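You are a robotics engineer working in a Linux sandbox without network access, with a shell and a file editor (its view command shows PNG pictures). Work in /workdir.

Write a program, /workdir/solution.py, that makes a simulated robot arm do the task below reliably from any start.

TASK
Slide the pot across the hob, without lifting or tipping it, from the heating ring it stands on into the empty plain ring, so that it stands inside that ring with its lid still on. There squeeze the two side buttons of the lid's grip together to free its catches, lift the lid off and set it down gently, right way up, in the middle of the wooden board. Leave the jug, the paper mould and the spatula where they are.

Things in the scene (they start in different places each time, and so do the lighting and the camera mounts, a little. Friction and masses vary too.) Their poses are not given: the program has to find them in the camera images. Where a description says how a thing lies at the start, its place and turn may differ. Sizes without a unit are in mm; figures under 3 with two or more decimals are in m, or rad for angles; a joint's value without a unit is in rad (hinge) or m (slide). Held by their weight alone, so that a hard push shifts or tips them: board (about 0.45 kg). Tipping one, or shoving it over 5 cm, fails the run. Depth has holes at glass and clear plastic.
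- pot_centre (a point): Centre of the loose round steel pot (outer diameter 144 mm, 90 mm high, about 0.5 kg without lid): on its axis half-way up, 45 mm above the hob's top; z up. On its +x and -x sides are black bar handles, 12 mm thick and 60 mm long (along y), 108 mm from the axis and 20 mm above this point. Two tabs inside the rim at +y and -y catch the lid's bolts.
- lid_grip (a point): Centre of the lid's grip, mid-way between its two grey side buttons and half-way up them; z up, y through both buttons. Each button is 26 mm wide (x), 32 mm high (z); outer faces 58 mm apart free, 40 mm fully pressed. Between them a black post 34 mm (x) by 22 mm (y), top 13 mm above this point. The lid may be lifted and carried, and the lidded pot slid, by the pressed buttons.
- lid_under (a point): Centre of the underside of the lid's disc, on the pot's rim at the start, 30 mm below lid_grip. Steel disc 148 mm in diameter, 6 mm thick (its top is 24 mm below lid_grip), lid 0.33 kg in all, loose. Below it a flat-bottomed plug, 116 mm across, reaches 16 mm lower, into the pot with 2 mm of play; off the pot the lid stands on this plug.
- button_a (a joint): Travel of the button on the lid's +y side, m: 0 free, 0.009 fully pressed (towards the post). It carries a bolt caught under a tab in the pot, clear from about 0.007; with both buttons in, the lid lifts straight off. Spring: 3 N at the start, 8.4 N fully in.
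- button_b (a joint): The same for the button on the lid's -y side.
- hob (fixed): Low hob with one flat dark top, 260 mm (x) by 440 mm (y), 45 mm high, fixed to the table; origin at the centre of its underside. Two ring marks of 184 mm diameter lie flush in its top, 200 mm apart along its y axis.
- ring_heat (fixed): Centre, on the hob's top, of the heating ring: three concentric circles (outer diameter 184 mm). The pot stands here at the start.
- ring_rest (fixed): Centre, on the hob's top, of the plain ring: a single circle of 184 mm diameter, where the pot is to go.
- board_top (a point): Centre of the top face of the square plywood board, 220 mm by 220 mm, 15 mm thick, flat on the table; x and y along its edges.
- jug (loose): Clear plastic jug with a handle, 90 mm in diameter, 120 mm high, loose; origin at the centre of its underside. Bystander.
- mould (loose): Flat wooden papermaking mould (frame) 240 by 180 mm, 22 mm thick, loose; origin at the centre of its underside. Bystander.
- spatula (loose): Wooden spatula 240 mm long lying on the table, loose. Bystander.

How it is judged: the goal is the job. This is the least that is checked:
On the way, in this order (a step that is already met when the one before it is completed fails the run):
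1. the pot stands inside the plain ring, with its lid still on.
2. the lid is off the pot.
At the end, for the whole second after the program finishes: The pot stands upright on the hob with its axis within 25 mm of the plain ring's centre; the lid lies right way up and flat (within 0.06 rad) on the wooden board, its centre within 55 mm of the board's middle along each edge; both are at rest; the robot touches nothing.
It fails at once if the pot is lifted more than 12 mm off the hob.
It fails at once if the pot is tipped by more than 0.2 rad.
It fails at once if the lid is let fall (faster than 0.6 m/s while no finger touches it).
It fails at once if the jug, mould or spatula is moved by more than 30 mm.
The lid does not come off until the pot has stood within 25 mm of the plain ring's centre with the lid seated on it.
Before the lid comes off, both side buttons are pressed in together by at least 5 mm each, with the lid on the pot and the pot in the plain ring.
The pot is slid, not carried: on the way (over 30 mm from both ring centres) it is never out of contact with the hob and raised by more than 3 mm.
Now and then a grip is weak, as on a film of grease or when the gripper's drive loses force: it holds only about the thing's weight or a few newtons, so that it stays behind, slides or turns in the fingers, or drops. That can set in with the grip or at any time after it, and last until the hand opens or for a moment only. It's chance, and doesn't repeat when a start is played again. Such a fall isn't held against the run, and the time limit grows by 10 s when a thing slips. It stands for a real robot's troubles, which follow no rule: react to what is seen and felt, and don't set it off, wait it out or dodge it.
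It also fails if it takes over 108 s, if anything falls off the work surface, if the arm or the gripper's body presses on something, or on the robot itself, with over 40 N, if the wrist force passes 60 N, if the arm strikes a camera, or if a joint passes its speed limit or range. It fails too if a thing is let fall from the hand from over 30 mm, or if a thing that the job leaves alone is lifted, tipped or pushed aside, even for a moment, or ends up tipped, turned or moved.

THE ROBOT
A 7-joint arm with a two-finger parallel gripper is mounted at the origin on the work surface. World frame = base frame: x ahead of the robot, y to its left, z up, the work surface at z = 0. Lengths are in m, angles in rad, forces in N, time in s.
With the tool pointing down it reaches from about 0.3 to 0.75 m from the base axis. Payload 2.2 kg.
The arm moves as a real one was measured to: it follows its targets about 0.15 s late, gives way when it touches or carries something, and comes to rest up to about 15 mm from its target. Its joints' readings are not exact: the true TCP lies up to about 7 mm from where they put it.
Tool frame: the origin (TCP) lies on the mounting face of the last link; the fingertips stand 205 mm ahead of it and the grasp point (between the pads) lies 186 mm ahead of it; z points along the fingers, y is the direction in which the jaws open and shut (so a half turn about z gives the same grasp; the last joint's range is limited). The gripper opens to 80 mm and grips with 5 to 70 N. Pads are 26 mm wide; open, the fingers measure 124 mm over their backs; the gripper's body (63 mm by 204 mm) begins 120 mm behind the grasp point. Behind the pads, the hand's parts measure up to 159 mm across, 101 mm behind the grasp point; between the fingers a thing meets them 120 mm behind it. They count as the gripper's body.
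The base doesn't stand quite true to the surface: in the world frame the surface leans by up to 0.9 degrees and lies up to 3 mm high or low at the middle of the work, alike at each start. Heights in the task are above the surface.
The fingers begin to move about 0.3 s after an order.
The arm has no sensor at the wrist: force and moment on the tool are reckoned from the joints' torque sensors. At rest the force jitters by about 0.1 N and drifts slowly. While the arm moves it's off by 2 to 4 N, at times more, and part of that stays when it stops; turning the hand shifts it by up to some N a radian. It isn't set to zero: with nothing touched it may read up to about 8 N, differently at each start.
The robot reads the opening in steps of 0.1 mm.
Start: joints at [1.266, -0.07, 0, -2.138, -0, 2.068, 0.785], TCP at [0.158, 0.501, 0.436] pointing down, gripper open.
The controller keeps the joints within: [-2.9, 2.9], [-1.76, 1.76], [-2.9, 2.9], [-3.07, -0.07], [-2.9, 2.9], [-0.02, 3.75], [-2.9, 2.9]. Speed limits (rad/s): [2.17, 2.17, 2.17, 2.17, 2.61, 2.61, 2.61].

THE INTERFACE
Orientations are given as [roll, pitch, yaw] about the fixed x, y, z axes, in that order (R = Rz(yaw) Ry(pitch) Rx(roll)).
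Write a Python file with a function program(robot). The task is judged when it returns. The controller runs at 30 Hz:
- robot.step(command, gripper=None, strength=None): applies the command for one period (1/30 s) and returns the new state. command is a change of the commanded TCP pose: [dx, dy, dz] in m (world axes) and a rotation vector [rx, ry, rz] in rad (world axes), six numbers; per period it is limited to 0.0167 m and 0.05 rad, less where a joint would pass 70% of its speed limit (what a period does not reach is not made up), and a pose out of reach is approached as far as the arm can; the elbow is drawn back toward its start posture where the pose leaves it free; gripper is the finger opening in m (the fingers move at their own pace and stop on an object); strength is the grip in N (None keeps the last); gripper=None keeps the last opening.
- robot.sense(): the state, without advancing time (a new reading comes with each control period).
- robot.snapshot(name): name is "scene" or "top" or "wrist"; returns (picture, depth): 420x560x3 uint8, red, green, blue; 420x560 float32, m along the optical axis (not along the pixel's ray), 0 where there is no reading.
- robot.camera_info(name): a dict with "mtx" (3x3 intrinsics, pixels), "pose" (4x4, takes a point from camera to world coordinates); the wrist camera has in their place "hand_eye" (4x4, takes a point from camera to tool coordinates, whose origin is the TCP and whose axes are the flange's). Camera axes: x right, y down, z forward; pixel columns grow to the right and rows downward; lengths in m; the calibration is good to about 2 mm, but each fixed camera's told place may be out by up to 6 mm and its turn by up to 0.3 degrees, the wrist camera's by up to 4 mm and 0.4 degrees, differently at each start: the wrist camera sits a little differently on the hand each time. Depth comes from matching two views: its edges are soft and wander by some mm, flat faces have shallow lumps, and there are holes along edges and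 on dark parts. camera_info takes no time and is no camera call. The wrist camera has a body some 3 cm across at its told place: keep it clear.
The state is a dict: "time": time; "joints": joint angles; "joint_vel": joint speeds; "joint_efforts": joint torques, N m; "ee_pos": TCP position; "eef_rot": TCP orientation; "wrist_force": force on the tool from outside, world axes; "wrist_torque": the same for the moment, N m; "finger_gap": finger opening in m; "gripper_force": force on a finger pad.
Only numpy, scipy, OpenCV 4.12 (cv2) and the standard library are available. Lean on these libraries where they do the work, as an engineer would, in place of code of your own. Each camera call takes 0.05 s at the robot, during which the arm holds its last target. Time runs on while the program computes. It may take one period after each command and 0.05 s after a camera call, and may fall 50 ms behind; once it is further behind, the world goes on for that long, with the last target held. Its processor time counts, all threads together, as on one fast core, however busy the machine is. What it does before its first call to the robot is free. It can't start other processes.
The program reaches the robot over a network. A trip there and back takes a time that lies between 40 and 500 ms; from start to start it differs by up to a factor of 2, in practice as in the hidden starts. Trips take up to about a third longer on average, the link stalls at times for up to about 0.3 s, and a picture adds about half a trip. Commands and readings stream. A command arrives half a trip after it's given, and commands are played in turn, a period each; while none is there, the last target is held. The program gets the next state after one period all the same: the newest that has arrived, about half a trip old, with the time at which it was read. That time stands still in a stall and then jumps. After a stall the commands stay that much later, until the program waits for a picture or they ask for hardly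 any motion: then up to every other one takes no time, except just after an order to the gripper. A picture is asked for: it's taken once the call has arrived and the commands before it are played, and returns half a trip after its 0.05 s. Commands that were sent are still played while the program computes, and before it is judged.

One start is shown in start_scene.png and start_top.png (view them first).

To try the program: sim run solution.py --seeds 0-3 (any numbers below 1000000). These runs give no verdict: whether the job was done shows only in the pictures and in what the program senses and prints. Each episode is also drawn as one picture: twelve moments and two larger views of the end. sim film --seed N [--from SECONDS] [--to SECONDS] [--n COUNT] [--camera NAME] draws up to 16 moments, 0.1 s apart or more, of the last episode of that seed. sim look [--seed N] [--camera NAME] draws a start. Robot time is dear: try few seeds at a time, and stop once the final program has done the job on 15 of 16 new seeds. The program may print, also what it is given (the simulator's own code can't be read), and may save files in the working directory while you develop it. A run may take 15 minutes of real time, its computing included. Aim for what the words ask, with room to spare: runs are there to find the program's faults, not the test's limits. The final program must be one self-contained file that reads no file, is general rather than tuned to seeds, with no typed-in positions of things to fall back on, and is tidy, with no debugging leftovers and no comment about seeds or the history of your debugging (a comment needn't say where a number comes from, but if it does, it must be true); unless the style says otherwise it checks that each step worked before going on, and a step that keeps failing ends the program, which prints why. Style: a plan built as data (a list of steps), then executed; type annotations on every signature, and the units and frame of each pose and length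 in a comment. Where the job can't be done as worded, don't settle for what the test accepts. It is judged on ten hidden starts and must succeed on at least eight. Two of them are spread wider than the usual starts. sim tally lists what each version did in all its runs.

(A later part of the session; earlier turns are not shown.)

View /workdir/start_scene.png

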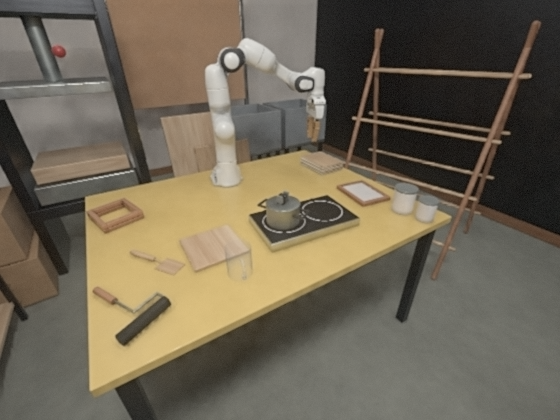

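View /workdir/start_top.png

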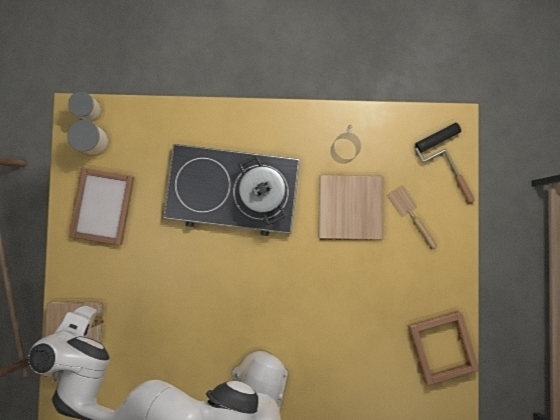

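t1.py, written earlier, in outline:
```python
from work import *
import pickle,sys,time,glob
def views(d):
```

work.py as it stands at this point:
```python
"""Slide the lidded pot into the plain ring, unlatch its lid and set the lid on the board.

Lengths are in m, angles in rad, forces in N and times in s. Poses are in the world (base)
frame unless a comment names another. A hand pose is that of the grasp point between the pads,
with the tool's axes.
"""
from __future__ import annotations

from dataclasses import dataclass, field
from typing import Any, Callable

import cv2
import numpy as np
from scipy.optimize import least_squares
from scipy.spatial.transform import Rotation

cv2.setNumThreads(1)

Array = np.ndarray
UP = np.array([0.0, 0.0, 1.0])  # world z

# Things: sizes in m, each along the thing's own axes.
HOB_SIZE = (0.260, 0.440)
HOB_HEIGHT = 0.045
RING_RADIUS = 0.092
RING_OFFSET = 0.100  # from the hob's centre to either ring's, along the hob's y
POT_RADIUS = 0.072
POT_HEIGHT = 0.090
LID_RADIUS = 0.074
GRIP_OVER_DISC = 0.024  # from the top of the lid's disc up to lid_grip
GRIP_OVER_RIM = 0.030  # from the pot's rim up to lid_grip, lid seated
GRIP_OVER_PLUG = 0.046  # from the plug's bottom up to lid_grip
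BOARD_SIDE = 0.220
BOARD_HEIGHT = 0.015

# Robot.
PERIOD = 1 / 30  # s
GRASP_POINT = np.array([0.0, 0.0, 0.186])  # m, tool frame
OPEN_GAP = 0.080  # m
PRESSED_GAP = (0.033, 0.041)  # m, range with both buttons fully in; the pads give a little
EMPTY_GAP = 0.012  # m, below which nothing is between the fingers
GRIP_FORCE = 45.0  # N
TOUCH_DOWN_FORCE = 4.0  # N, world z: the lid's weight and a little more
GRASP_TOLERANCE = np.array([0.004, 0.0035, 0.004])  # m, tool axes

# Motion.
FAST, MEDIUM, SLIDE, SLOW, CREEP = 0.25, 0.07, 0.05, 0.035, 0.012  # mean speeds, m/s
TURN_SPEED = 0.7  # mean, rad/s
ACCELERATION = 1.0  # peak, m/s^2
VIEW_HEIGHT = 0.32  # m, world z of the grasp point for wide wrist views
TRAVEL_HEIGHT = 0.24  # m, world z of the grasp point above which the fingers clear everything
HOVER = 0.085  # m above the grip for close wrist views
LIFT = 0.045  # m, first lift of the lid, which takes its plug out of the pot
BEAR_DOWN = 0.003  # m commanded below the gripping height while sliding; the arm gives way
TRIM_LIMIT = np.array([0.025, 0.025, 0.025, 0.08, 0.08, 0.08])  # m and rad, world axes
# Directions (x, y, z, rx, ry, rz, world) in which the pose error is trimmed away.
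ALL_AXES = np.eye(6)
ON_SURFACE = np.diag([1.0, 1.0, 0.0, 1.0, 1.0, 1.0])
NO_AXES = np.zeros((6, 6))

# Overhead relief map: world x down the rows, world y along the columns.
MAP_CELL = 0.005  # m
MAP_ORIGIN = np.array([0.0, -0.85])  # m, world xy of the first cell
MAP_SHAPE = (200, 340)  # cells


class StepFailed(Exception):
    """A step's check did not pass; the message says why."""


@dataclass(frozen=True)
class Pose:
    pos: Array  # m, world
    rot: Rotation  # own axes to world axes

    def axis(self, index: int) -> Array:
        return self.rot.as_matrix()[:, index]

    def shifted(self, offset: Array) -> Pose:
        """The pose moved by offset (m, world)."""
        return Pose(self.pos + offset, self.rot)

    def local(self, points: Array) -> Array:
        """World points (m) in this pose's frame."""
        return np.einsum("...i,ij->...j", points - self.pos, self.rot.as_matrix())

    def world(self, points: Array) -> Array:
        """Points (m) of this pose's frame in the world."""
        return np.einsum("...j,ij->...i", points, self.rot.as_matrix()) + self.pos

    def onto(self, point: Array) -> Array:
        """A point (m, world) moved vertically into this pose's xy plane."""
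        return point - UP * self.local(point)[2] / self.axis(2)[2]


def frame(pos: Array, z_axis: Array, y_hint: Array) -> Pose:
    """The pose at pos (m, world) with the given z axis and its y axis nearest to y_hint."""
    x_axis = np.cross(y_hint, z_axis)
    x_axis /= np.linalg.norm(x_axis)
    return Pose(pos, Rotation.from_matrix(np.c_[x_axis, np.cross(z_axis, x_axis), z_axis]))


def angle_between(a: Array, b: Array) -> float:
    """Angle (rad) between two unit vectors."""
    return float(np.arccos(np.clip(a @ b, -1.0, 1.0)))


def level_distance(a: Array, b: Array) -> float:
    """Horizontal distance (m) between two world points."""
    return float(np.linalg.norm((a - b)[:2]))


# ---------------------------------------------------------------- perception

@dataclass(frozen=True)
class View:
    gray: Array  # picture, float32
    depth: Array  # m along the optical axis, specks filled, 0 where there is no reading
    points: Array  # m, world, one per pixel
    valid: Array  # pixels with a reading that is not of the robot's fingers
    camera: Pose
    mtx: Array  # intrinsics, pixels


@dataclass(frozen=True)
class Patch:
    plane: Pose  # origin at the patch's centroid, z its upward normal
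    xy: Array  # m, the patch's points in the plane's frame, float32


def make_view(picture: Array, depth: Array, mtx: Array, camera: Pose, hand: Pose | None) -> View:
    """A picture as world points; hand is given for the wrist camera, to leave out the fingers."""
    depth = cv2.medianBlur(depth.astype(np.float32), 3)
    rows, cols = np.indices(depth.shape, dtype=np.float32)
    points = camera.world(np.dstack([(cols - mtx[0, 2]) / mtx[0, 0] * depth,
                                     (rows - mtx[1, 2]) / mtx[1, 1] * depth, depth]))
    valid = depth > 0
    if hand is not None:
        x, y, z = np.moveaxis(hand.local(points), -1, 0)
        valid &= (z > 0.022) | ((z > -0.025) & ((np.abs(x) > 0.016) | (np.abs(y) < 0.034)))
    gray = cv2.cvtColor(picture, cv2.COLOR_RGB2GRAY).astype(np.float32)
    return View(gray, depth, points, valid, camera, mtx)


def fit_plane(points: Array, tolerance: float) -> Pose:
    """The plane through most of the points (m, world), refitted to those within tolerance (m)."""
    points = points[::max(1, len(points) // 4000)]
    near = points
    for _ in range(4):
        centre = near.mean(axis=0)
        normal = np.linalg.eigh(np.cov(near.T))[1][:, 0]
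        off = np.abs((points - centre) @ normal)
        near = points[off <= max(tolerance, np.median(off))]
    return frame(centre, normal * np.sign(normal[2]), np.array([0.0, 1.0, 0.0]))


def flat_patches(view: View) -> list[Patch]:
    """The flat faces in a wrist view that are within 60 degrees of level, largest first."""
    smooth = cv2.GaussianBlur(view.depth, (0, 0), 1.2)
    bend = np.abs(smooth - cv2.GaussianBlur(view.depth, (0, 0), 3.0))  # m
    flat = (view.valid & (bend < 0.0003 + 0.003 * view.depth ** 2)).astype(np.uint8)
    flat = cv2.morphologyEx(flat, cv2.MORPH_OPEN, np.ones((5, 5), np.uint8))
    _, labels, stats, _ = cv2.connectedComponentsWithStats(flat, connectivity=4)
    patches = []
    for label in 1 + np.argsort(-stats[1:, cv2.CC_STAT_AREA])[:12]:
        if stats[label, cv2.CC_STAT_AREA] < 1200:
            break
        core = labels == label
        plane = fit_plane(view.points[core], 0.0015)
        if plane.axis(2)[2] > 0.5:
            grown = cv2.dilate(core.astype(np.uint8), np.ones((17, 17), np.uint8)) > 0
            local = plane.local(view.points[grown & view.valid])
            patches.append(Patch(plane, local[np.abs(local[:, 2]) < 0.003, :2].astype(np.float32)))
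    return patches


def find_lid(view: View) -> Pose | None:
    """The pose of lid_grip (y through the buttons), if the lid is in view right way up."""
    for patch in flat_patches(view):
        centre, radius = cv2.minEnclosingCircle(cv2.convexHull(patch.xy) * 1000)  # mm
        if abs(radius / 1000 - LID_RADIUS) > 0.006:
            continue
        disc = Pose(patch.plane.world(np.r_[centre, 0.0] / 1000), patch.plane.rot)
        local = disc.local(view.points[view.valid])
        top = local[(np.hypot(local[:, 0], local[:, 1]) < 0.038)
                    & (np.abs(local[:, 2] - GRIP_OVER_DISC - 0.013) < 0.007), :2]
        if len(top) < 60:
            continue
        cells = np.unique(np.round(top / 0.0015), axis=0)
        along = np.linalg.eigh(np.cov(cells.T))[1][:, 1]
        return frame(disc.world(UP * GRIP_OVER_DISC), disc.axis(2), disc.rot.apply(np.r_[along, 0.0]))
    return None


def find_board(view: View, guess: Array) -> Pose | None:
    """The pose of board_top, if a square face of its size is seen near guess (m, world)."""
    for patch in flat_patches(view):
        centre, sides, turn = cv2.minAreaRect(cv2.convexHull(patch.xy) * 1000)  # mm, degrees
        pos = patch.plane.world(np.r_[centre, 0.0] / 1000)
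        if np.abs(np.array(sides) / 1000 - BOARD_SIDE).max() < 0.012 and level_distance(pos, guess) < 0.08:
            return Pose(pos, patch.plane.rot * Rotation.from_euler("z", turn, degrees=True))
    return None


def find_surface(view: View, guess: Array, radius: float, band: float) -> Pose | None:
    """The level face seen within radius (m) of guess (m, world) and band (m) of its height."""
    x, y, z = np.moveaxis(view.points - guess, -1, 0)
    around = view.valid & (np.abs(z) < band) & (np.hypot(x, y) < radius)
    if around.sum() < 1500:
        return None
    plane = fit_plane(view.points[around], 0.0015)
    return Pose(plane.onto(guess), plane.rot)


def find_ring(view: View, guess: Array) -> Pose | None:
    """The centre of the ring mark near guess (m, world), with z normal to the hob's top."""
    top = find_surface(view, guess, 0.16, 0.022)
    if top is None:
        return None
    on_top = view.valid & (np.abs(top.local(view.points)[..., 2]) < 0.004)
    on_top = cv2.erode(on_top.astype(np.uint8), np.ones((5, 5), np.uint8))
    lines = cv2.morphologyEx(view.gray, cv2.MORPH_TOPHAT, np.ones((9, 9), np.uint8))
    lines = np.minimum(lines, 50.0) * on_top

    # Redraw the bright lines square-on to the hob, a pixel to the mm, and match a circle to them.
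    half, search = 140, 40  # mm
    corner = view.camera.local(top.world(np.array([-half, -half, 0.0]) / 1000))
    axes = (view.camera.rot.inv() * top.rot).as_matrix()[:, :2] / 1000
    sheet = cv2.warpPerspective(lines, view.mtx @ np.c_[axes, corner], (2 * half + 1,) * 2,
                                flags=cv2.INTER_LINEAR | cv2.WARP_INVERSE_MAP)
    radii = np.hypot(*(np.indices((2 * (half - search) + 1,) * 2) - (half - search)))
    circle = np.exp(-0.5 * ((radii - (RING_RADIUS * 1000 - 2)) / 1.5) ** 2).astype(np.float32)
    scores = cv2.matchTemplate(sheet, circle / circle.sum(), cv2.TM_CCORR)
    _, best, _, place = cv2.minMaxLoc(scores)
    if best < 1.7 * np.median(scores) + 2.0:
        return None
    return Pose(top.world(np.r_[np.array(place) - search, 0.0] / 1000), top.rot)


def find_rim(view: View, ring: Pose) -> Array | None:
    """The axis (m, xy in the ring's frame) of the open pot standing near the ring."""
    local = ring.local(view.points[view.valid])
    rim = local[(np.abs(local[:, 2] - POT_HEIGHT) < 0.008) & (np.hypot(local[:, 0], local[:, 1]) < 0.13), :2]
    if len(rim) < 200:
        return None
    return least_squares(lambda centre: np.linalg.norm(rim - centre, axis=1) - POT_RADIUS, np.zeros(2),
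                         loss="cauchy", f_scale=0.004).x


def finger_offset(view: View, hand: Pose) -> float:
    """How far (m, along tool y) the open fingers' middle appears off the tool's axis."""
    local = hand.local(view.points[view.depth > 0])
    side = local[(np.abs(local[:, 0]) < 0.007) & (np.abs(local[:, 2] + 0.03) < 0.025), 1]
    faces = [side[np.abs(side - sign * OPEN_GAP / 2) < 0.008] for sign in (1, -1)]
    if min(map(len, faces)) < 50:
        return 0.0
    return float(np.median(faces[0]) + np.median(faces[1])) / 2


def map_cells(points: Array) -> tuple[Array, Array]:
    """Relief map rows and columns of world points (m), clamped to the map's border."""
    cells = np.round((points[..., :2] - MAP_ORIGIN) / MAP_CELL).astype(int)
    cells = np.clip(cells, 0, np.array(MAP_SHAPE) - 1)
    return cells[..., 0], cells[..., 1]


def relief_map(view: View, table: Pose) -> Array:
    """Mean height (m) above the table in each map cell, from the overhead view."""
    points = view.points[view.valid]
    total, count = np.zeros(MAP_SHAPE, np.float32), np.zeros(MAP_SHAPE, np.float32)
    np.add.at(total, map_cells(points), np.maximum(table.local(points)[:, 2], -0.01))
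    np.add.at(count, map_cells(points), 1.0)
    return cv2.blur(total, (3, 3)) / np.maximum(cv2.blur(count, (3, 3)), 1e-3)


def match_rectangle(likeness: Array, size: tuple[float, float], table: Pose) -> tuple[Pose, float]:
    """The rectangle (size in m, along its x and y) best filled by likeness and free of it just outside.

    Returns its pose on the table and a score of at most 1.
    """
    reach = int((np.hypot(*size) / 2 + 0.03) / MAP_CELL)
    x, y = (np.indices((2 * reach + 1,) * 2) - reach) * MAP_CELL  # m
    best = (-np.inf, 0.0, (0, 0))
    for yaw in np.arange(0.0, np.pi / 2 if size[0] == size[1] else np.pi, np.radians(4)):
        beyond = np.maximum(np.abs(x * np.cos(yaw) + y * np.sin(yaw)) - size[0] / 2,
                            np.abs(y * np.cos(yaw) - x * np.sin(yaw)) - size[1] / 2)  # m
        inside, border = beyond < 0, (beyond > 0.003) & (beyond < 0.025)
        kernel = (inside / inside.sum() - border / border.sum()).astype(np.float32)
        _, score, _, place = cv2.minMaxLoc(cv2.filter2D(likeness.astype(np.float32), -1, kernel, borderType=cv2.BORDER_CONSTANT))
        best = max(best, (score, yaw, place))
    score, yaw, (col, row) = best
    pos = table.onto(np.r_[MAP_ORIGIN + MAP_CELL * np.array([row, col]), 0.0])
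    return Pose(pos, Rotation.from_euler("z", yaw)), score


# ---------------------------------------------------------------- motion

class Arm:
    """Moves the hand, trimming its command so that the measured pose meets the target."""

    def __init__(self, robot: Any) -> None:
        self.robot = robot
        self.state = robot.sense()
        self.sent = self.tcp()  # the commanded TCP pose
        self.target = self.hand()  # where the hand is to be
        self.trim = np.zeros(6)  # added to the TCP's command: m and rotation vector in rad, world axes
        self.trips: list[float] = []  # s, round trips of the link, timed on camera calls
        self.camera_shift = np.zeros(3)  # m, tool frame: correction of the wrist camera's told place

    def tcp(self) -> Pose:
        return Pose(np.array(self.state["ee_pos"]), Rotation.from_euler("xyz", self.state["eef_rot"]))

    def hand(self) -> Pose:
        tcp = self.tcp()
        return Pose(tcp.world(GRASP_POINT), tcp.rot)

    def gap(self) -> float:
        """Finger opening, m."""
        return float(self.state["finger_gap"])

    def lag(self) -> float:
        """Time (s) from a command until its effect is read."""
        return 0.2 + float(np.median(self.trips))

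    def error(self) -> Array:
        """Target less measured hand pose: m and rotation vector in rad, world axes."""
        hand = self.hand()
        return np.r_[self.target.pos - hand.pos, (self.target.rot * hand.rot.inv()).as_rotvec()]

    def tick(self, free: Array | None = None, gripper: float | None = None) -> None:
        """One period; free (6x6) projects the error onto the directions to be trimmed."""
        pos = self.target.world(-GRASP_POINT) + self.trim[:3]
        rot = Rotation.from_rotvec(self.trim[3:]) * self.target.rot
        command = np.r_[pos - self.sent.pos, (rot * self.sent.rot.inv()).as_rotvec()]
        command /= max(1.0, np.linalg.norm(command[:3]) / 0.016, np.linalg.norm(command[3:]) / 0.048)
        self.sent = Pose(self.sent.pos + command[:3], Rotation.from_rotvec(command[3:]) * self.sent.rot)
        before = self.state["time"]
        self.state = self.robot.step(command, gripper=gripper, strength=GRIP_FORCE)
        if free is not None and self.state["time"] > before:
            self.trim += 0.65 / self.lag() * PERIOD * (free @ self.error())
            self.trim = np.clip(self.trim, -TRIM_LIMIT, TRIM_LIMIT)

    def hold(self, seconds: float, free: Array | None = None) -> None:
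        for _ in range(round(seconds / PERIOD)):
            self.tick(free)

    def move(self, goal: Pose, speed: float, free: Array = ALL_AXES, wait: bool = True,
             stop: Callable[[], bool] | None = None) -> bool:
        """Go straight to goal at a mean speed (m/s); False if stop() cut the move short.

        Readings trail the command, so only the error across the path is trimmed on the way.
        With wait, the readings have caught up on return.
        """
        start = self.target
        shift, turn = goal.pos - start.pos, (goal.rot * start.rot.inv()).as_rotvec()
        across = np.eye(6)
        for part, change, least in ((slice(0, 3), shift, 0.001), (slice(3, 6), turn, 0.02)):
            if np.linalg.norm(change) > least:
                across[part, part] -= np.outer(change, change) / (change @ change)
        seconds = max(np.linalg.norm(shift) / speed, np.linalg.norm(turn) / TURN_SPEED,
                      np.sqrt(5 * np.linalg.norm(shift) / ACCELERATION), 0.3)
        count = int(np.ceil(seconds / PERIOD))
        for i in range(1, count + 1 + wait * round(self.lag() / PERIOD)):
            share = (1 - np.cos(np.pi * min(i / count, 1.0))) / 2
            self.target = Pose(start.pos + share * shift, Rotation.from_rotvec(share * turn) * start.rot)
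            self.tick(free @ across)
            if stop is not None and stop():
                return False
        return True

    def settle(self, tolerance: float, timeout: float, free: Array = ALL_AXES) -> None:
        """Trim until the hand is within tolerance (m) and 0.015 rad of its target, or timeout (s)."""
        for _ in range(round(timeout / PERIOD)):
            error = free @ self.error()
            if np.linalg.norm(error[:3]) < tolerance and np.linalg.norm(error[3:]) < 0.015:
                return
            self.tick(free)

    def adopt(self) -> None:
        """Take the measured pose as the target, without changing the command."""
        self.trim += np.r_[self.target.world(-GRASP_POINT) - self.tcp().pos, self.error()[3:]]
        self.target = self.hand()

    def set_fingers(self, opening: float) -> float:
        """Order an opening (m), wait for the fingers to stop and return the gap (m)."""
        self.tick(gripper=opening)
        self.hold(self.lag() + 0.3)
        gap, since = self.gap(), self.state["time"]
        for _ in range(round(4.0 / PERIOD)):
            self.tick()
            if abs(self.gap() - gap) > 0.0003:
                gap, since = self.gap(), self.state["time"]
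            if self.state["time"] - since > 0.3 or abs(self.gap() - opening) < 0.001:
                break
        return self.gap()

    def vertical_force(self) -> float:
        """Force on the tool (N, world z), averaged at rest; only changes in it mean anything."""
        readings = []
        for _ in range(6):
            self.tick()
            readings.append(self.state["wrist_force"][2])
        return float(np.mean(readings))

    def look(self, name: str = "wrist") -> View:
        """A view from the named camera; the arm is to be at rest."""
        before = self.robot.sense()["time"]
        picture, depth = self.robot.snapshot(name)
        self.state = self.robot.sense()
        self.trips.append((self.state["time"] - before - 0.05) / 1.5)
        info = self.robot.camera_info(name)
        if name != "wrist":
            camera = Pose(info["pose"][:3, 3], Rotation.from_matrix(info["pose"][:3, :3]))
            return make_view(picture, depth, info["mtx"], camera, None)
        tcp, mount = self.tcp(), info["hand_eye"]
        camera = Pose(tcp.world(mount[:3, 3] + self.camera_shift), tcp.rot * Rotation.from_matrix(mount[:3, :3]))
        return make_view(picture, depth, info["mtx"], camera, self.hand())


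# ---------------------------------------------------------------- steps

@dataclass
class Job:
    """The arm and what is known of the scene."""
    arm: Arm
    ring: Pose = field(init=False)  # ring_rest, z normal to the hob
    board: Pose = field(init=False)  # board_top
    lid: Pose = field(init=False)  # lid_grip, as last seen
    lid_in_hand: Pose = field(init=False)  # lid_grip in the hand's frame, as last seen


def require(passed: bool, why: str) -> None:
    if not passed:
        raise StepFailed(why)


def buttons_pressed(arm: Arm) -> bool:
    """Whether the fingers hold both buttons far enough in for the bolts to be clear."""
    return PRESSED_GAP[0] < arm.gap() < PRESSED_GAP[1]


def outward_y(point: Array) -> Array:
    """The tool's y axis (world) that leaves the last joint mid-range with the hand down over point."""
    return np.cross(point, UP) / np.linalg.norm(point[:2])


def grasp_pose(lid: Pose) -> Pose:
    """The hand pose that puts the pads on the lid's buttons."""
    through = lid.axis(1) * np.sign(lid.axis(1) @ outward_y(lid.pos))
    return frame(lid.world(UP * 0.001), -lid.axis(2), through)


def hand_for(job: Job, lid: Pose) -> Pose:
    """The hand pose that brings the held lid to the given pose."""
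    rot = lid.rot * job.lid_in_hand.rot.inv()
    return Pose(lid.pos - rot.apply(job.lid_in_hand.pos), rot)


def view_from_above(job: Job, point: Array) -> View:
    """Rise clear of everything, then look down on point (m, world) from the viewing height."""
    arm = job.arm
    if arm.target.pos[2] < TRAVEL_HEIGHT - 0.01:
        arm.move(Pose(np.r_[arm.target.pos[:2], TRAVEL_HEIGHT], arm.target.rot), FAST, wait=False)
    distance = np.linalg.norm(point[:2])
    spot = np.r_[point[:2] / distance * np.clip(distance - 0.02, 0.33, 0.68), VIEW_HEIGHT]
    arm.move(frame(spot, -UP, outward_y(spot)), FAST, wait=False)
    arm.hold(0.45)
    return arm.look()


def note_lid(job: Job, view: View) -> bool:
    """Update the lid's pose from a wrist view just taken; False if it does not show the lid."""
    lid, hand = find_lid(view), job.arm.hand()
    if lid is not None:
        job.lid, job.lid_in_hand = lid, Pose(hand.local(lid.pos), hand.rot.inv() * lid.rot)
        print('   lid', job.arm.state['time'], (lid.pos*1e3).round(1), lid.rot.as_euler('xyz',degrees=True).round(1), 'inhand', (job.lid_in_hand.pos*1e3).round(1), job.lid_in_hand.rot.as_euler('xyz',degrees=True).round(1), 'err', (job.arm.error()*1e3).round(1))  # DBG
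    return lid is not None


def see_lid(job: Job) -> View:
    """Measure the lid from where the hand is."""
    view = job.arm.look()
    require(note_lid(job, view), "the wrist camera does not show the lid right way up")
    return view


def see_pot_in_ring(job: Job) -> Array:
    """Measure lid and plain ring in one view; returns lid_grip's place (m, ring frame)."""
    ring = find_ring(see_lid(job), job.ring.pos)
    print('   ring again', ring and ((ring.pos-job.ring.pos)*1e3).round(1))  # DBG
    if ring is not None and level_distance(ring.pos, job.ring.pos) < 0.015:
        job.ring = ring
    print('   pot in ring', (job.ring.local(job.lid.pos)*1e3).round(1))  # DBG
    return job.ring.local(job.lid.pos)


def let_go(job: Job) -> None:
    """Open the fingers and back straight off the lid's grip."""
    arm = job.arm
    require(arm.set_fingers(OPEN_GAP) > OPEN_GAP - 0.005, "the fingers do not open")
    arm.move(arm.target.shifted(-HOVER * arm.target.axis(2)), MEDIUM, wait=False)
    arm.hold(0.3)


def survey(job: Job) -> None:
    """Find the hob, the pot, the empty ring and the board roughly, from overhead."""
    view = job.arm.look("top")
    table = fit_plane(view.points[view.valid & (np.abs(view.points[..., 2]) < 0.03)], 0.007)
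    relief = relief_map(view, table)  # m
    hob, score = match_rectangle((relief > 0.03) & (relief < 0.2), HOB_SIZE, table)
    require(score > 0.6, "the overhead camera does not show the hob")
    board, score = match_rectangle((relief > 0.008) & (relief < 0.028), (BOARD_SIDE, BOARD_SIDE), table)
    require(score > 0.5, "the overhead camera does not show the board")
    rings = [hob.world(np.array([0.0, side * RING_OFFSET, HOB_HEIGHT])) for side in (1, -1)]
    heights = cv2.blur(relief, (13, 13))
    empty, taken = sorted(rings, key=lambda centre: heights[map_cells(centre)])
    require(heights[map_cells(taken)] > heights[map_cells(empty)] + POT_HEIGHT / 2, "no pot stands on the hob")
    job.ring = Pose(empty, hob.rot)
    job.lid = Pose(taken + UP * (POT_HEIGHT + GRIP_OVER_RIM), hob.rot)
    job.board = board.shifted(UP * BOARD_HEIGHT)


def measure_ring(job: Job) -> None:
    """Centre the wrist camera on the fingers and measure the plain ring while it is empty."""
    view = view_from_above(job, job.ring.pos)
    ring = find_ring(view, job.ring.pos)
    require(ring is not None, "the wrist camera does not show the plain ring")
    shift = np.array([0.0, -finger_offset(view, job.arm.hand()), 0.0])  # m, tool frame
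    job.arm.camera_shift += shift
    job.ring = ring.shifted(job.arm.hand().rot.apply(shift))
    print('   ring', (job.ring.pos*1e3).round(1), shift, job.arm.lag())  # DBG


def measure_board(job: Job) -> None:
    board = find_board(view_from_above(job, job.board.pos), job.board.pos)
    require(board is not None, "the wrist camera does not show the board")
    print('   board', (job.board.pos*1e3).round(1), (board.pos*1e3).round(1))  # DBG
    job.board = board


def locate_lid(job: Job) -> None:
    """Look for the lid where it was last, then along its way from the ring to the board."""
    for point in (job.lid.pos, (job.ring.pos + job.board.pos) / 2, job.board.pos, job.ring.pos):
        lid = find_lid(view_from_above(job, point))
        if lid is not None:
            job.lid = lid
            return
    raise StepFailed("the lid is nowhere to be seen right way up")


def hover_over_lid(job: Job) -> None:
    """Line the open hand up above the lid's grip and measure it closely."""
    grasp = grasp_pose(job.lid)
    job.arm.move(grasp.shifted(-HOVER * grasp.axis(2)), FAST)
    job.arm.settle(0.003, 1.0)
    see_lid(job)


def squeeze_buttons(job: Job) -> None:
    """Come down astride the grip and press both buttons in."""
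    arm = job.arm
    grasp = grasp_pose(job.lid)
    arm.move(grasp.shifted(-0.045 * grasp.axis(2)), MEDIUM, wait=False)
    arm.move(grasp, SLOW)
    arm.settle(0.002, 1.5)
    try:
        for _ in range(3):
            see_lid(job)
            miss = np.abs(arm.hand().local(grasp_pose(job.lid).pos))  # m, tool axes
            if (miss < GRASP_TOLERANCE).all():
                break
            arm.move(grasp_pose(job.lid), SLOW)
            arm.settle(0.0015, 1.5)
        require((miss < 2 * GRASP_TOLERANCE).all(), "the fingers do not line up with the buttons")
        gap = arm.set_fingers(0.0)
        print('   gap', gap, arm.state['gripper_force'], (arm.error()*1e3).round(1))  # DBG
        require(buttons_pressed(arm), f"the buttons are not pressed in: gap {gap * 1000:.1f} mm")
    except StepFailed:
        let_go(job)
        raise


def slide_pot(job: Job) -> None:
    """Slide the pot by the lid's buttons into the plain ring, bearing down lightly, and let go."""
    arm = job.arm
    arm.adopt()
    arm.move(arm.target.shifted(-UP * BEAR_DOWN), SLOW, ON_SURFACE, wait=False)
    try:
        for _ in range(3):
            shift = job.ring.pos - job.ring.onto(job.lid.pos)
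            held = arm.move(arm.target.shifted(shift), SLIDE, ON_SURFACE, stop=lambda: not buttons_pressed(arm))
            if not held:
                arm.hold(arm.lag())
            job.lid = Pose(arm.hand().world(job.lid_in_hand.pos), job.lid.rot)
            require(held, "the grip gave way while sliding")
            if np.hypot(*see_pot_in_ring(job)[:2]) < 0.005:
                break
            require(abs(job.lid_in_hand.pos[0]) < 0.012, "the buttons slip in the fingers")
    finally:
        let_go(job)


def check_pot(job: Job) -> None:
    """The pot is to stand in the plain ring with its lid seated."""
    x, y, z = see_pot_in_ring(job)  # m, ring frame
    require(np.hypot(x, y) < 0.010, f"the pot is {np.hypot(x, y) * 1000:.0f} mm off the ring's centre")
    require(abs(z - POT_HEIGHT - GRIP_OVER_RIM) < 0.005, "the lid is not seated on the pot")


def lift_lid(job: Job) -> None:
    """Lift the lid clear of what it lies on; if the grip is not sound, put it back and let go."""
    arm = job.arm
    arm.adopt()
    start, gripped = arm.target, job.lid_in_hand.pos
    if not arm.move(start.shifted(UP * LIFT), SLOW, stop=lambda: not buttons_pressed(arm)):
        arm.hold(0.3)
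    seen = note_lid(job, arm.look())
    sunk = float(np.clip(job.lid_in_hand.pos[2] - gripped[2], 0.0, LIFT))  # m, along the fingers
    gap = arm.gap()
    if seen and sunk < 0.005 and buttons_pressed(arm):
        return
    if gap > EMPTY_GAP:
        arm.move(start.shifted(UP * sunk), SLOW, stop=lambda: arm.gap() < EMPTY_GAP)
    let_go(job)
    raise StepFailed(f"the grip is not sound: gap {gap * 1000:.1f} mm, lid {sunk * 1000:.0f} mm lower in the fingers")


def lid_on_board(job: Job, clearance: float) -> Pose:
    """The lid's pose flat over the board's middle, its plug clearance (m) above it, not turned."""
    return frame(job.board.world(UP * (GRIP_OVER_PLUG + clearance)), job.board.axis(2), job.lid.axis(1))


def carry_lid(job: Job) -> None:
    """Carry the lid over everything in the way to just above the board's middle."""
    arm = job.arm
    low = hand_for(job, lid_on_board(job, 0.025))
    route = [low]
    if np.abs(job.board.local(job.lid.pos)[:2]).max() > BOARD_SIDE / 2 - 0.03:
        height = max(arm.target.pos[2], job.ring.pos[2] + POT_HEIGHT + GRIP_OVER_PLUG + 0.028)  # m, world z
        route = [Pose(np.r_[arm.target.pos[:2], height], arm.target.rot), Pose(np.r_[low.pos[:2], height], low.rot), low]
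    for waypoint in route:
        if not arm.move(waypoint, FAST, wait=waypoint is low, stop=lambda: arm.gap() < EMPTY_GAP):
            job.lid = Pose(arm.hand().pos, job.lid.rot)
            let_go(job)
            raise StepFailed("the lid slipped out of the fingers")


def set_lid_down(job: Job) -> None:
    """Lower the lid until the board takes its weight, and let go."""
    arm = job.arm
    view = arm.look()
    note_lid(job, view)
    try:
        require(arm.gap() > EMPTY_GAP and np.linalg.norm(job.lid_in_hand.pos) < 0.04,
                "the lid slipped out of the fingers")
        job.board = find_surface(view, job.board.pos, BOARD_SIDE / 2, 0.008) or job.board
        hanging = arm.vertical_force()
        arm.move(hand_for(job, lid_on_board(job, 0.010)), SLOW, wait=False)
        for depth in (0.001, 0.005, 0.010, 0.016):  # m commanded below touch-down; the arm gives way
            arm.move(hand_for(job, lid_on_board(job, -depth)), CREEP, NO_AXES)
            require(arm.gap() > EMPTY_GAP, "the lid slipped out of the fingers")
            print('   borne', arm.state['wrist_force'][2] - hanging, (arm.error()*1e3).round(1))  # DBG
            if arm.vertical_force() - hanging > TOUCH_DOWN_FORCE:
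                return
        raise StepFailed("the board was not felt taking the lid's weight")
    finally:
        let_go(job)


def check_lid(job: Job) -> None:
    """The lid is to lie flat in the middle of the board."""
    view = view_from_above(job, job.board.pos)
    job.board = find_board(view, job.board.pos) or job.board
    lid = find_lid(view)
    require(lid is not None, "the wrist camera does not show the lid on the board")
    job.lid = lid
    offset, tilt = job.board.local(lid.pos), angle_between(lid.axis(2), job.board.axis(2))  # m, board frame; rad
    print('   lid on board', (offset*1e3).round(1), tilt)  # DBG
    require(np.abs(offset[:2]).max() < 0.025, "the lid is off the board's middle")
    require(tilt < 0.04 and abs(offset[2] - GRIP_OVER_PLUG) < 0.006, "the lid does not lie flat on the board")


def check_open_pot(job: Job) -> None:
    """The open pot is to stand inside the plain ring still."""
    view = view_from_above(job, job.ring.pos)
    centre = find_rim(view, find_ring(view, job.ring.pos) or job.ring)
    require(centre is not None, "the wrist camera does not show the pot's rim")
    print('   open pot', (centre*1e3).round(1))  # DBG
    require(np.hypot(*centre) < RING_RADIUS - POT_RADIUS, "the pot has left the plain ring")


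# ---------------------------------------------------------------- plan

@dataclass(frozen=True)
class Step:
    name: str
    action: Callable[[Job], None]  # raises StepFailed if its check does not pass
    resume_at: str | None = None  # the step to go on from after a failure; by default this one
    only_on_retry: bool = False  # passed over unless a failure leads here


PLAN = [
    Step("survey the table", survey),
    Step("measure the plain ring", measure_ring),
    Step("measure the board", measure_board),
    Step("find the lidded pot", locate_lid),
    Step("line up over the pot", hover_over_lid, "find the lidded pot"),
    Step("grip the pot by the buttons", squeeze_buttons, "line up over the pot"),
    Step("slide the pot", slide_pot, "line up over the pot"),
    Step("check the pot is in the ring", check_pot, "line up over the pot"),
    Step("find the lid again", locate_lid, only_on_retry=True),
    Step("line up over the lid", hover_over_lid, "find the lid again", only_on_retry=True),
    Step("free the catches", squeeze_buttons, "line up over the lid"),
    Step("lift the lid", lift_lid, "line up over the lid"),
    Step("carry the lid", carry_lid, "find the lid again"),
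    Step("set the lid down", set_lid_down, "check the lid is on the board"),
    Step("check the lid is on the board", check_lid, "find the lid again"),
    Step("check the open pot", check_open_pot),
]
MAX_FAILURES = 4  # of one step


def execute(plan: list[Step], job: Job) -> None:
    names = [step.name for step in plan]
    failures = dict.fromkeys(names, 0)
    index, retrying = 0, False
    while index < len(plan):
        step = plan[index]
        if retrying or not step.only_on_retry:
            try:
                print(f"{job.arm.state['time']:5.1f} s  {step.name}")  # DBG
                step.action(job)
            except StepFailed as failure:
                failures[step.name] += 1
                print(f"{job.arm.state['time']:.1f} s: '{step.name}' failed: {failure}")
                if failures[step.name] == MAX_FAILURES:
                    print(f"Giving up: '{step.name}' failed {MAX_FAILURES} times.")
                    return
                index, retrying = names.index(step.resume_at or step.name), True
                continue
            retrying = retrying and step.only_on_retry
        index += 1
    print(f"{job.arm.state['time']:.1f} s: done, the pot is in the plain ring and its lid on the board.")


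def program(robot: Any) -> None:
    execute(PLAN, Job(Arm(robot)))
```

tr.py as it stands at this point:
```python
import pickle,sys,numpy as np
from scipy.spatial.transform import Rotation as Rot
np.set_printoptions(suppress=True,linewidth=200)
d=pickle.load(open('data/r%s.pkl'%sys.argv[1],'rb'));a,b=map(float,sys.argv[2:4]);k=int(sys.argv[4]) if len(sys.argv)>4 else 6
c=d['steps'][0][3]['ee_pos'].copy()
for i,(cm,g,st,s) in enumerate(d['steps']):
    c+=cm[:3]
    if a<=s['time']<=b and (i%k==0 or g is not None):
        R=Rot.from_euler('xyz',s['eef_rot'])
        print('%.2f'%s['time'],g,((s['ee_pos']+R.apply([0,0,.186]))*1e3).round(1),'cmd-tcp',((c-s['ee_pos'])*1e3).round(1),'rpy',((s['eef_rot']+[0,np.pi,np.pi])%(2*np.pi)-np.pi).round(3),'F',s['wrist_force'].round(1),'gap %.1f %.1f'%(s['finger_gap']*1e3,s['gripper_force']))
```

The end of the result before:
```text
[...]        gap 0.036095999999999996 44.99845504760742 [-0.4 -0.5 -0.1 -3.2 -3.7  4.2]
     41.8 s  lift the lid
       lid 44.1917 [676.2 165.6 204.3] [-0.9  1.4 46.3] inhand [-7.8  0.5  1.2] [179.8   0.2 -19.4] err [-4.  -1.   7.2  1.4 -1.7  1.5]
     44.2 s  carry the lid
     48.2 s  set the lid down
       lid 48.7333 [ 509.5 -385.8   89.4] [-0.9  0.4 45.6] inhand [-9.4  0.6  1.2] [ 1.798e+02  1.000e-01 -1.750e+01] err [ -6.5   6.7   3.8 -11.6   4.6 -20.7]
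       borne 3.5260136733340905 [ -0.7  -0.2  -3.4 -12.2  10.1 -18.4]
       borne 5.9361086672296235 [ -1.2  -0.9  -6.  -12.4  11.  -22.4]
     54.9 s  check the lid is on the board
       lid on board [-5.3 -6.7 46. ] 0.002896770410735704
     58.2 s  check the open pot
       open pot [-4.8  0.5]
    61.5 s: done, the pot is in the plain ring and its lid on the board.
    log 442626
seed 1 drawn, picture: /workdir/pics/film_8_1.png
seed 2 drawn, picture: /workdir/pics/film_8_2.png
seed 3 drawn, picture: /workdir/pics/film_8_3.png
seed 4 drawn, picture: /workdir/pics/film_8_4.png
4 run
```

```bash
cd /workdir; python3 tr.py 442626 32 44.5 6; python3 - <<'E'
import pickle,cv2,numpy as np
d=pickle.load(open('/workdir/data/r442626.pkl','rb'))
ims=[]
for n,(p,z),s,k in d['shots']:
    if 35<s['time']<45:
        p=cv2.resize(p[100:400,130:430,::-1],None,fx=1.8,fy=1.8);cv2.putText(p,'%.1f'%s['time'],(5,20),0,.7,(0,0,255),2);ims.append(p)
cv2.imwrite('/workdir/m.png',np.hstack(ims))
E
```

View /workdir/m.png

```text
32.37 None [682.5 171.8 246.6] cmd-tcp [-5.4 -0.9 -0.9] rpy [-0.032  0.031  0.46 ] F [-5.9  2.  -2.3] gap 80.0 0.0
32.57 None [682.5 171.8 246.6] cmd-tcp [-14.6  -6.9 -18.1] rpy [-0.031  0.031  0.46 ] F [-5.9  2.  -2.4] gap 80.0 0.0
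32.77 None [682.4 171.6 246.5] cmd-tcp [-22.3 -11.7 -31.9] rpy [-0.032  0.031  0.46 ] F [-5.9  2.1 -1.7] gap 80.0 0.0
32.96 None [675.7 167.8 235. ] cmd-tcp [-21.7 -10.5 -22.4] rpy [-0.029  0.052  0.458] F [-5.8  2.2 -0.2] gap 80.0 0.0
33.17 None [668.8 162.5 213.4] cmd-tcp [-16.4  -6.7  -6.5] rpy [-0.031  0.054  0.455] F [-5.5  2.7 -1.5] gap 80.0 0.0
33.37 None [664.  160.5 209.6] cmd-tcp [-10.   -4.5 -12.1] rpy [-0.032  0.045  0.455] F [-5.2  3.2 -1.5] gap 80.0 0.0
33.57 None [662.4 160.2 208.6] cmd-tcp [ -5.2  -3.3 -22. ] rpy [-0.034  0.032  0.455] F [-5.2  3.1 -1. ] gap 80.0 0.0
33.77 None [663.  160.7 198.9] cmd-tcp [ -2.6  -2.8 -22. ] rpy [-0.034  0.02   0.455] F [-5.5  2.4 -0.6] gap 80.0 0.0
33.97 None [663.7 161.3 189.4] cmd-tcp [ -0.6  -2.5 -19. ] rpy [-0.033  0.008  0.456] F [-5.1  2.6 -0.5] gap 80.0 0.0
34.17 None [663.8 161.6 180.7] cmd-tcp [  1.4  -2.  -12.2] rpy [-0.031 -0.001  0.461] F [-5.   2.8 -0.4] gap 80.0 0.0
34.37 None [664.8 162.  173.3] cmd-tcp [ 1.9 -1.9 -4.7] rpy [-0.03  -0.006  0.466] F [-5.2  2.8 -0.8] gap 80.0 0.0
34.57 None [666.  162.2 169.3] cmd-tcp [ 1.3 -2.  -0.7] rpy [-0.028 -0.009  0.471] F [-6.   3.  -1.2] gap 80.0 0.0
34.77 None [666.3 162.1 169.1] cmd-tcp [ 1.3 -2.  -0.7] rpy [-0.027 -0.009  0.475] F [-6.   2.9 -1. ] gap 80.0 0.0
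34.97 None [666.4 161.7 169.1] cmd-tcp [ 1.3 -1.9 -1.2] rpy [-0.026 -0.009  0.478] F [-5.9  2.9 -1.3] gap 80.0 0.0
35.17 None [666.5 161.3 169.1] cmd-tcp [ 1.3 -1.8 -1.7] rpy [-0.026 -0.009  0.48 ] F [-6.   3.1 -1.2] gap 80.0 0.0
35.37 None [666.6 160.9 169.1] cmd-tcp [ 1.3 -1.6 -2.2] rpy [-0.026 -0.009  0.48 ] F [-6.   3.  -1.3] gap 80.0 0.0
36.17 None [666.3 160.2 167.3] cmd-tcp [ 5.   2.1 -0.8] rpy [-0.026 -0.007  0.48 ] F [-6.   3.3 -1.2] gap 80.0 0.0
36.37 None [666.3 160.2 167.3] cmd-tcp [10.6  6.5 -0.9] rpy [-0.026 -0.007  0.48 ] F [-6.   3.4 -1.2] gap 80.0 0.0
36.57 None [666.3 160.2 167.1] cmd-tcp [10.6  6.4 -0.8] rpy [-0.025 -0.007  0.48 ] F [-6.2  3.3 -1.2] gap 80.0 0.0
36.77 None [672.2 163.5 166.9] cmd-tcp [ 5.8  3.7 -0.6] rpy [-0.026 -0.013  0.482] F [-6.   2.9 -1.6] gap 80.0 0.0
36.97 None [674.9 164.9 164.7] cmd-tcp [2.3 2.4 1.9] rpy [-0.025 -0.01   0.483] F [-6.2  2.8 -0.7] gap 80.0 0.6
37.17 None [673.9 164.6 165.6] cmd-tcp [1.9 2.9 1.5] rpy [-0.024 -0.004  0.483] F [-5.6  2.9 -2.4] gap 80.0 0.0
37.37 None [672.3 164.2 165.6] cmd-tcp [2.4 3.6 1.7] rpy [-0.023  0.003  0.483] F [-5.2  3.3 -2.6] gap 80.0 0.0
37.57 None [671.  164.1 166.1] cmd-tcp [3.1 4.1 1.6] rpy [-0.021  0.009  0.483] F [-4.9  3.4 -2.6] gap 80.0 0.0
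37.77 None [670.  164.4 166.6] cmd-tcp [4.  4.2 1.3] rpy [-0.02   0.014  0.484] F [-4.7  3.3 -2.9] gap 80.0 0.0
37.97 None [669.8 164.8 166.9] cmd-tcp [4.6 4.1 1. ] rpy [-0.02   0.017  0.484] F [-4.9  2.8 -3.2] gap 80.0 0.0
38.17 None [670.2 165.3 167.1] cmd-tcp [4.8 4.  0.8] rpy [-0.019  0.018  0.484] F [-5.2  2.6 -3. ] gap 80.0 0.0
38.37 None [671.  166.  167.1] cmd-tcp [4.7 3.6 0.7] rpy [-0.019  0.019  0.48 ] F [-5.3  2.2 -2.6] gap 80.0 0.0
39.17 None [673.6 167.1 167. ] cmd-tcp [6.4 3.5 1.2] rpy [-0.02   0.018  0.471] F [-5.8  2.7 -2.8] gap 80.0 0.0
39.38 None [673.6 167.1 167. ] cmd-tcp [7.7 3.8 1.2] rpy [-0.02   0.018  0.471] F [-5.8  2.7 -2.9] gap 80.0 0.0
39.58 None [674.9 167.4 167.6] cmd-tcp [6.6 3.4 0.6] rpy [-0.02   0.018  0.471] F [-5.9  2.7 -3.1] gap 80.0 0.0
39.77 None [678.2 168.4 167.8] cmd-tcp [3.2 2.4 0.3] rpy [-0.02   0.018  0.471] F [-6.   3.1 -2.6] gap 80.0 0.0
40.42 0.0 [679.  168.5 167.2] cmd-tcp [2.2 2.1 0.9] rpy [-0.02   0.019  0.471] F [-6.1  3.1 -2.5] gap 80.0 0.0
40.56 None [679.  168.5 167.1] cmd-tcp [2.2 2.1 0.9] rpy [-0.02   0.019  0.471] F [-6.1  3.1 -2.5] gap 80.0 0.0
40.76 None [679.  168.6 167.1] cmd-tcp [2.2 2.1 0.9] rpy [-0.02   0.019  0.471] F [-6.   3.1 -2.4] gap 80.0 0.0
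40.96 None [679.  168.6 167.1] cmd-tcp [2.2 2.1 0.9] rpy [-0.02   0.019  0.471] F [-6.   3.1 -2.4] gap 80.0 0.0
41.16 None [679.  168.6 167.1] cmd-tcp [2.2 2.1 0.9] rpy [-0.02   0.019  0.471] F [-6.   3.1 -2.5] gap 70.0 0.0
41.36 None [679.  168.6 167.2] cmd-tcp [2.2 2.1 0.8] rpy [-0.02   0.019  0.471] F [-6.1  3.2 -2.3] gap 50.3 5.1
41.56 None [679.  168.6 167.5] cmd-tcp [2.1 2.  0.5] rpy [-0.019  0.02   0.471] F [-6.   3.  -0.5] gap 36.1 45.0
41.76 None [679.  168.6 167.5] cmd-tcp [2.  2.  0.5] rpy [-0.019  0.02   0.471] F [-5.6  2.8 -2. ] gap 36.1 45.0
41.96 None [679.  168.6 167.5] cmd-tcp [2.  2.  1.7] rpy [-0.019  0.02   0.471] F [-5.7  2.9 -2. ] gap 36.1 45.0
42.16 None [679.  168.6 167.5] cmd-tcp [2.  2.  7.4] rpy [-0.019  0.02   0.471] F [-5.6  2.8 -2. ] gap 36.1 45.0
42.36 None [679.  168.7 167.5] cmd-tcp [ 2.   2.  16.7] rpy [-0.019  0.02   0.471] F [-5.8  2.8 -2.7] gap 36.1 45.0
42.56 None [678.8 168.6 168.1] cmd-tcp [ 2.  2. 27.] rpy [-0.019  0.021  0.471] F [-5.4  2.9 -6. ] gap 36.1 45.0
42.76 None [679.5 168.7 173.8] cmd-tcp [ 0.8  1.7 31. ] rpy [-0.019  0.024  0.471] F [-5.3  2.4 -6.5] gap 36.1 45.0
42.96 None [680.3 168.7 182.9] cmd-tcp [-1.   1.4 28.4] rpy [-0.018  0.028  0.47 ] F [-5.6  2.3 -6. ] gap 36.1 45.0
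43.16 None [683.2 169.4 193.7] cmd-tcp [-3.4  0.8 19.3] rpy [-0.019  0.023  0.469] F [-4.6  2.7 -6. ] gap 36.1 45.0
43.36 None [683.3 169.5 202. ] cmd-tcp [-4.6  0.6 11.1] rpy [-0.02   0.022  0.469] F [-5.3  3.1 -6.6] gap 36.1 45.0
43.56 None [683.2 169.5 205.1] cmd-tcp [-5.4  0.3  7.9] rpy [-0.02   0.022  0.469] F [-5.   3.1 -6.1] gap 36.1 45.0
44.36 None [682.9 169.7 205.4] cmd-tcp [-6.3 -0.1  8.2] rpy [-0.02   0.022  0.469] F [-4.9  3.2 -6.3] gap 36.1 45.0
```

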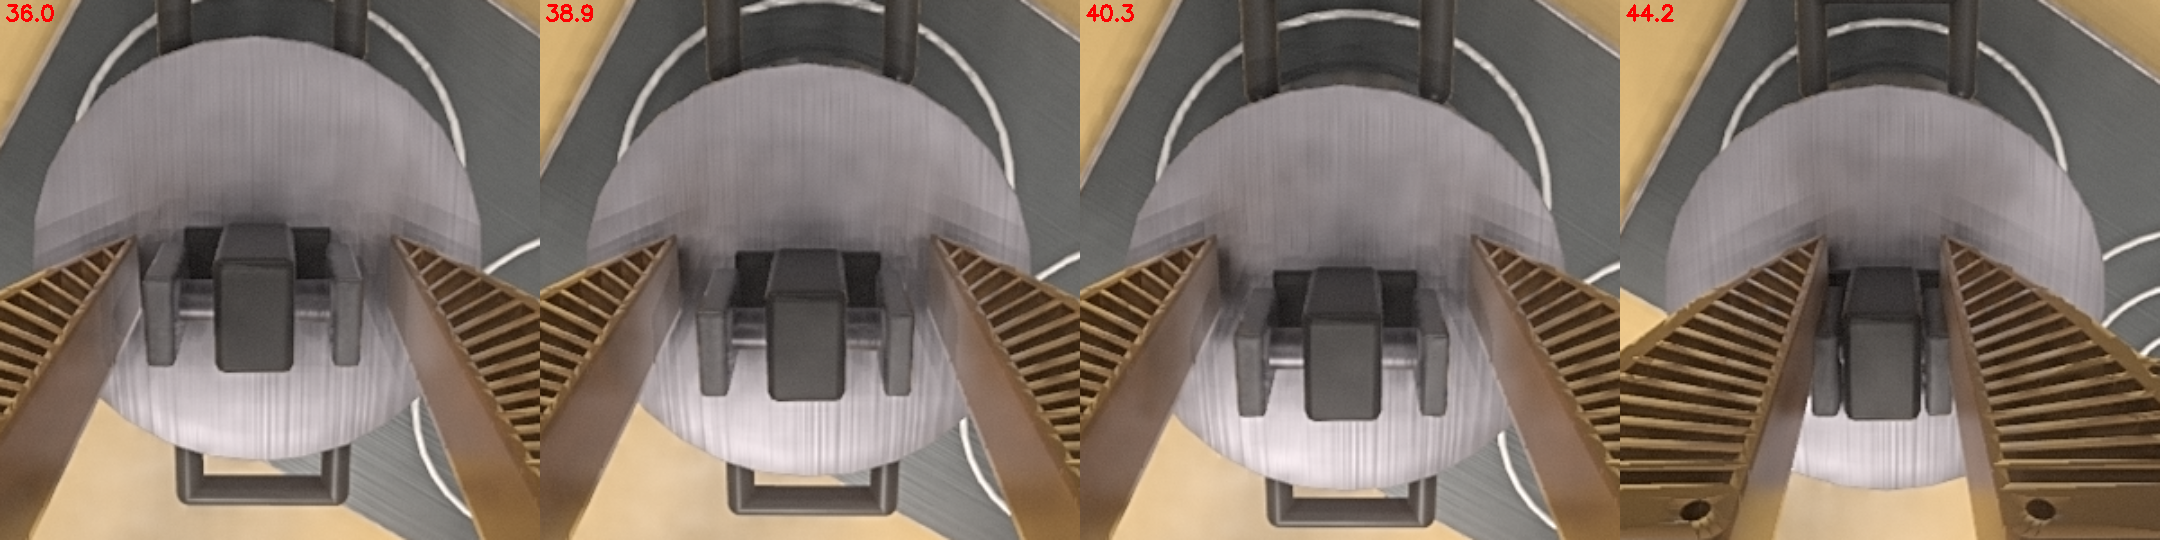

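```bash
cd /workdir; python3 - <<'E'
s=open('work.py').read()
def rep(a,b):
    global s
    assert s.count(a)==1,a
    s=s.replace(a,b)
rep('''def flat_patches(''','''def fit_circle(xy: Array, radius: float, start: Array) -> tuple[Array, Array]:
    """Centre of the circle of known radius through most of the points, and their misfits; all in m."""
    fit = least_squares(lambda centre: np.linalg.norm(xy - centre, axis=1) - radius, start,
                        loss="cauchy", f_scale=0.002)
    return fit.x, np.abs(fit.fun)


def flat_patches(''')
rep('''        centre, radius = cv2.minEnclosingCircle(cv2.convexHull(patch.xy) * 1000)  # mm
        if abs(radius / 1000 - LID_RADIUS) > 0.006:
            continue
        disc = Pose(patch.plane.world(np.r_[centre, 0.0] / 1000), patch.plane.rot)
''','''        outline = cv2.convexHull(patch.xy)[:, 0].astype(float)  # the fingers may hide part of the rim
        if not 0.75 * LID_RADIUS < np.ptp(outline, axis=0).max() / 2 < 1.2 * LID_RADIUS:
            continue
        centre, misfit = fit_circle(outline, LID_RADIUS, np.zeros(2))
        if np.median(misfit) > 0.002:
            continue
        disc = Pose(patch.plane.world(np.r_[centre, 0.0]), patch.plane.rot)
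''')
rep('''    return least_squares(lambda centre: np.linalg.norm(rim - centre, axis=1) - POT_RADIUS, np.zeros(2),
                         loss="cauchy", f_scale=0.004).x
''','''    return fit_circle(rim, POT_RADIUS, np.zeros(2))[0]
''')
open('work.py','w').write(s)
E
cat > t2.py <<'E'
from t1 import *
np.set_printoptions(suppress=True,linewidth=200)
for k in sys.argv[1:]:
  d=pickle.load(open('data/r%s.pkl'%k,'rb'));print(k)
  for n,s,v,hand in views(d):
    if n!='wrist': continue
    L=find_lid(v)
    if L is None: print('%.1f none'%s['time']);continue
    l=L.local(v.points[v.valid]);t=l[(abs(l[:,1])<.008)&(abs(l[:,0])<.03)&(abs(l[:,2]-.013)<.002)]
    print('%.1f gap %.0f'%(s['time'],s['finger_gap']*1e3),(L.pos*1e3).round(1),'inhand',(hand.local(L.pos)*1e3).round(1),(hand.rot.inv()*L.rot).as_euler('xyz',degrees=True).round(1),'post x',(np.percentile(t[:,0],[2,98])*1e3).round(1) if len(t) else None)
E
OMP_NUM_THREADS=1 python3 t2.py 442626 466032 453001
```

```text
442626
4.0 none
7.2 none
9.6 gap 81 [649.5 -31.9 168.3] inhand [ 39.5   9.8 152.8] [178.4  -0.7 -29.9] post x [-14.7  16. ]
12.5 gap 81 [649.3 -32.1 167.8] inhand [-5.9 -4.6 88. ] [179.9  -0.    2. ] post x [-14.1  16.1]
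15.5 gap 81 [648.6 -30.6 168.8] inhand [ 0.6 -1.2  1.1] [-179.8   -0.9   -1.4] post x [-14.2  16.7]
18.4 gap 81 [648.9 -31.2 169.2] inhand [-7.   2.4  0.6] [-180.    -0.5   -0.9] post x [-14.7  16. ]
20.9 none
27.4 gap 36 [656.7 147.2 166.6] inhand [-13.3   0.1   1.6] [-179.9    0.8   -0.1] post x [-14.   16.6]
28.9 gap 36 [665.  161.4 166.5] inhand [-13.1   0.7   1.6] [179.7   0.8 -19.8] post x [-14.2  17.4]
32.2 gap 80 [666.5 160.2 166. ] inhand [-16.9   0.7  81.2] [-179.7    1.7   -0.3] post x [-15.1  15.8]
36.0 gap 80 [664.8 161.3 166.1] inhand [-0.8 -1.7  1.2] [-180.    -1.3    1.1] post x [-13.8  17. ]
38.9 gap 80 [666.  161.7 166.6] inhand [-9.2  1.4  0.5] [179.8  -0.    0.4] post x [-14.4  16.2]
40.3 none
44.2 gap 36 [669.1 162.  204.4] inhand [-15.8   0.6   1.3] [179.7   0.1 -33.6] post x [-14.1  20. ]
48.7 gap 36 [ 503.6 -388.1   89.4] inhand [-15.7  -0.1   1.2] [179.9   0.2  -2.9] post x [-14.1  16.3]
58.2 gap 80 [ 500.8 -384.3   68.6] inhand [ 19.1  -3.5 253. ] [179.    0.3 -65.7] post x [-17.8  12.1]
61.5 none
466032
3.7 gap 81 [593.8  64.7 172.4] inhand [-45.3 172.  151.8] [-179.7    0.3   35.7] post x [-13.7  16.7]
6.9 none
9.3 gap 81 [590.9  62.9 171.7] inhand [ 27.6  -5.1 148.7] [178.8  -0.4  19.7] post x [-14.9  15. ]
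12.2 gap 81 [591.5  62.8 170.9] inhand [ 0.6 -0.9 88.6] [179.8   0.4  -1.4] post x [-15.1  15.7]
16.2 gap 81 [588.7  65.3 171.8] inhand [-2.6 -1.   0.3] [-179.6   -1.1   -3.1] post x [-14.1  16.6]
19.3 gap 81 [588.4  65.1 172.4] inhand [-7.4  1.4 -0. ] [-179.9   -1.     0.6] post x [-14.5  16.3]
22.3 gap 81 [589.3  64.6 172.2] inhand [-10.8   0.6   1.2] [179.9   0.3  -1.4] post x [-14.   16.4]
30.3 gap 36 [571.8 257.6 169.7] inhand [-15.9   0.    1.3] [-179.8    0.3   28. ] post x [-15.1  18. ]
31.9 gap 36 [577.1 265.5 169.7] inhand [-16.   -0.4   1.3] [-179.7    0.3   20. ] post x [-14.3  17.3]
35.4 gap 80 [578.5 263.8 169.2] inhand [-20.    4.7  80.3] [-179.6    0.9    1.4] post x [-13.8  16.1]
40.1 gap 80 [577.  266.2 169.7] inhand [-2.2 -1.4 -0.2] [179.8  -1.2  -1.6] post x [-14.2  16.4]
44.2 gap 37 [576.9 264.4 205.6] inhand [-2.6  0.2  0.3] [179.8  -0.9   0.7] post x [-14.2  16.9]
48.7 gap 37 [ 528.2 -266.6   94.6] inhand [-2.7 -0.4  0.3] [179.9  -0.9  -2.7] post x [-14.2  16.9]
57.5 gap 80 [ 521.  -267.8   71.9] inhand [ 25.1   3.1 252.3] [178.5   0.9 -17.7] post x [-14.  16.]
60.7 none
453001
3.8 none
7.4 none
10.2 gap 81 [572.9  95.6 168.1] inhand [ 35.9  13.1 152.9] [177.8   0.7 -16.2] post x [-13.9  16. ]
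13.1 gap 81 [572.4  96.3 167.3] inhand [-3.7 -2.  89.2] [-179.9   -0.2   -0.4] post x [-14.5  16.1]
17.5 gap 81 [571.4  98.2 168.3] inhand [ 0.3 -1.5  0.4] [-179.9   -0.7    0.4] post x [-14.6  16.6]
20.7 gap 81 [571.6  98.5 168.9] inhand [-7.4  0.3 -0.3] [-179.6   -1.2   -2.5] post x [-14.7  16.2]
27.9 gap 37 [589.8 287.4 166.6] inhand [-7.5  0.4  0.4] [-179.6   -0.4    1. ] post x [-14.8  16.4]
29.6 gap 37 [593.5 297.2 166.5] inhand [-7.7  1.   0.4] [-179.5   -0.5    4.7] post x [-14.6  16.6]
33.2 gap 80 [595.1 297.6 166.2] inhand [-11.5   2.   78.5] [-179.    -0.1   -1.7] post x [-14.8  16.1]
37.9 gap 80 [593.  298.4 166.6] inhand [-2.3 -1.9 -1.4] [180.   -0.7   0.4] post x [-14.6  16.6]
42.2 gap 37 [591.7 294.6 203.4] inhand [-2.3  0.5 -1. ] [179.9  -0.5   0.8] post x [-14.4  16.9]
47.2 gap 37 [ 554.3 -329.    89.8] inhand [-2.5  0.4 -1. ] [179.9  -0.4   2.6] post x [-14.3  17.1]
55.8 gap 80 [ 547.1 -329.1   69.6] inhand [ 25.5   0.8 252.4] [178.2  -0.1 -59. ] post x [-16.   13.7]
59.5 none
```

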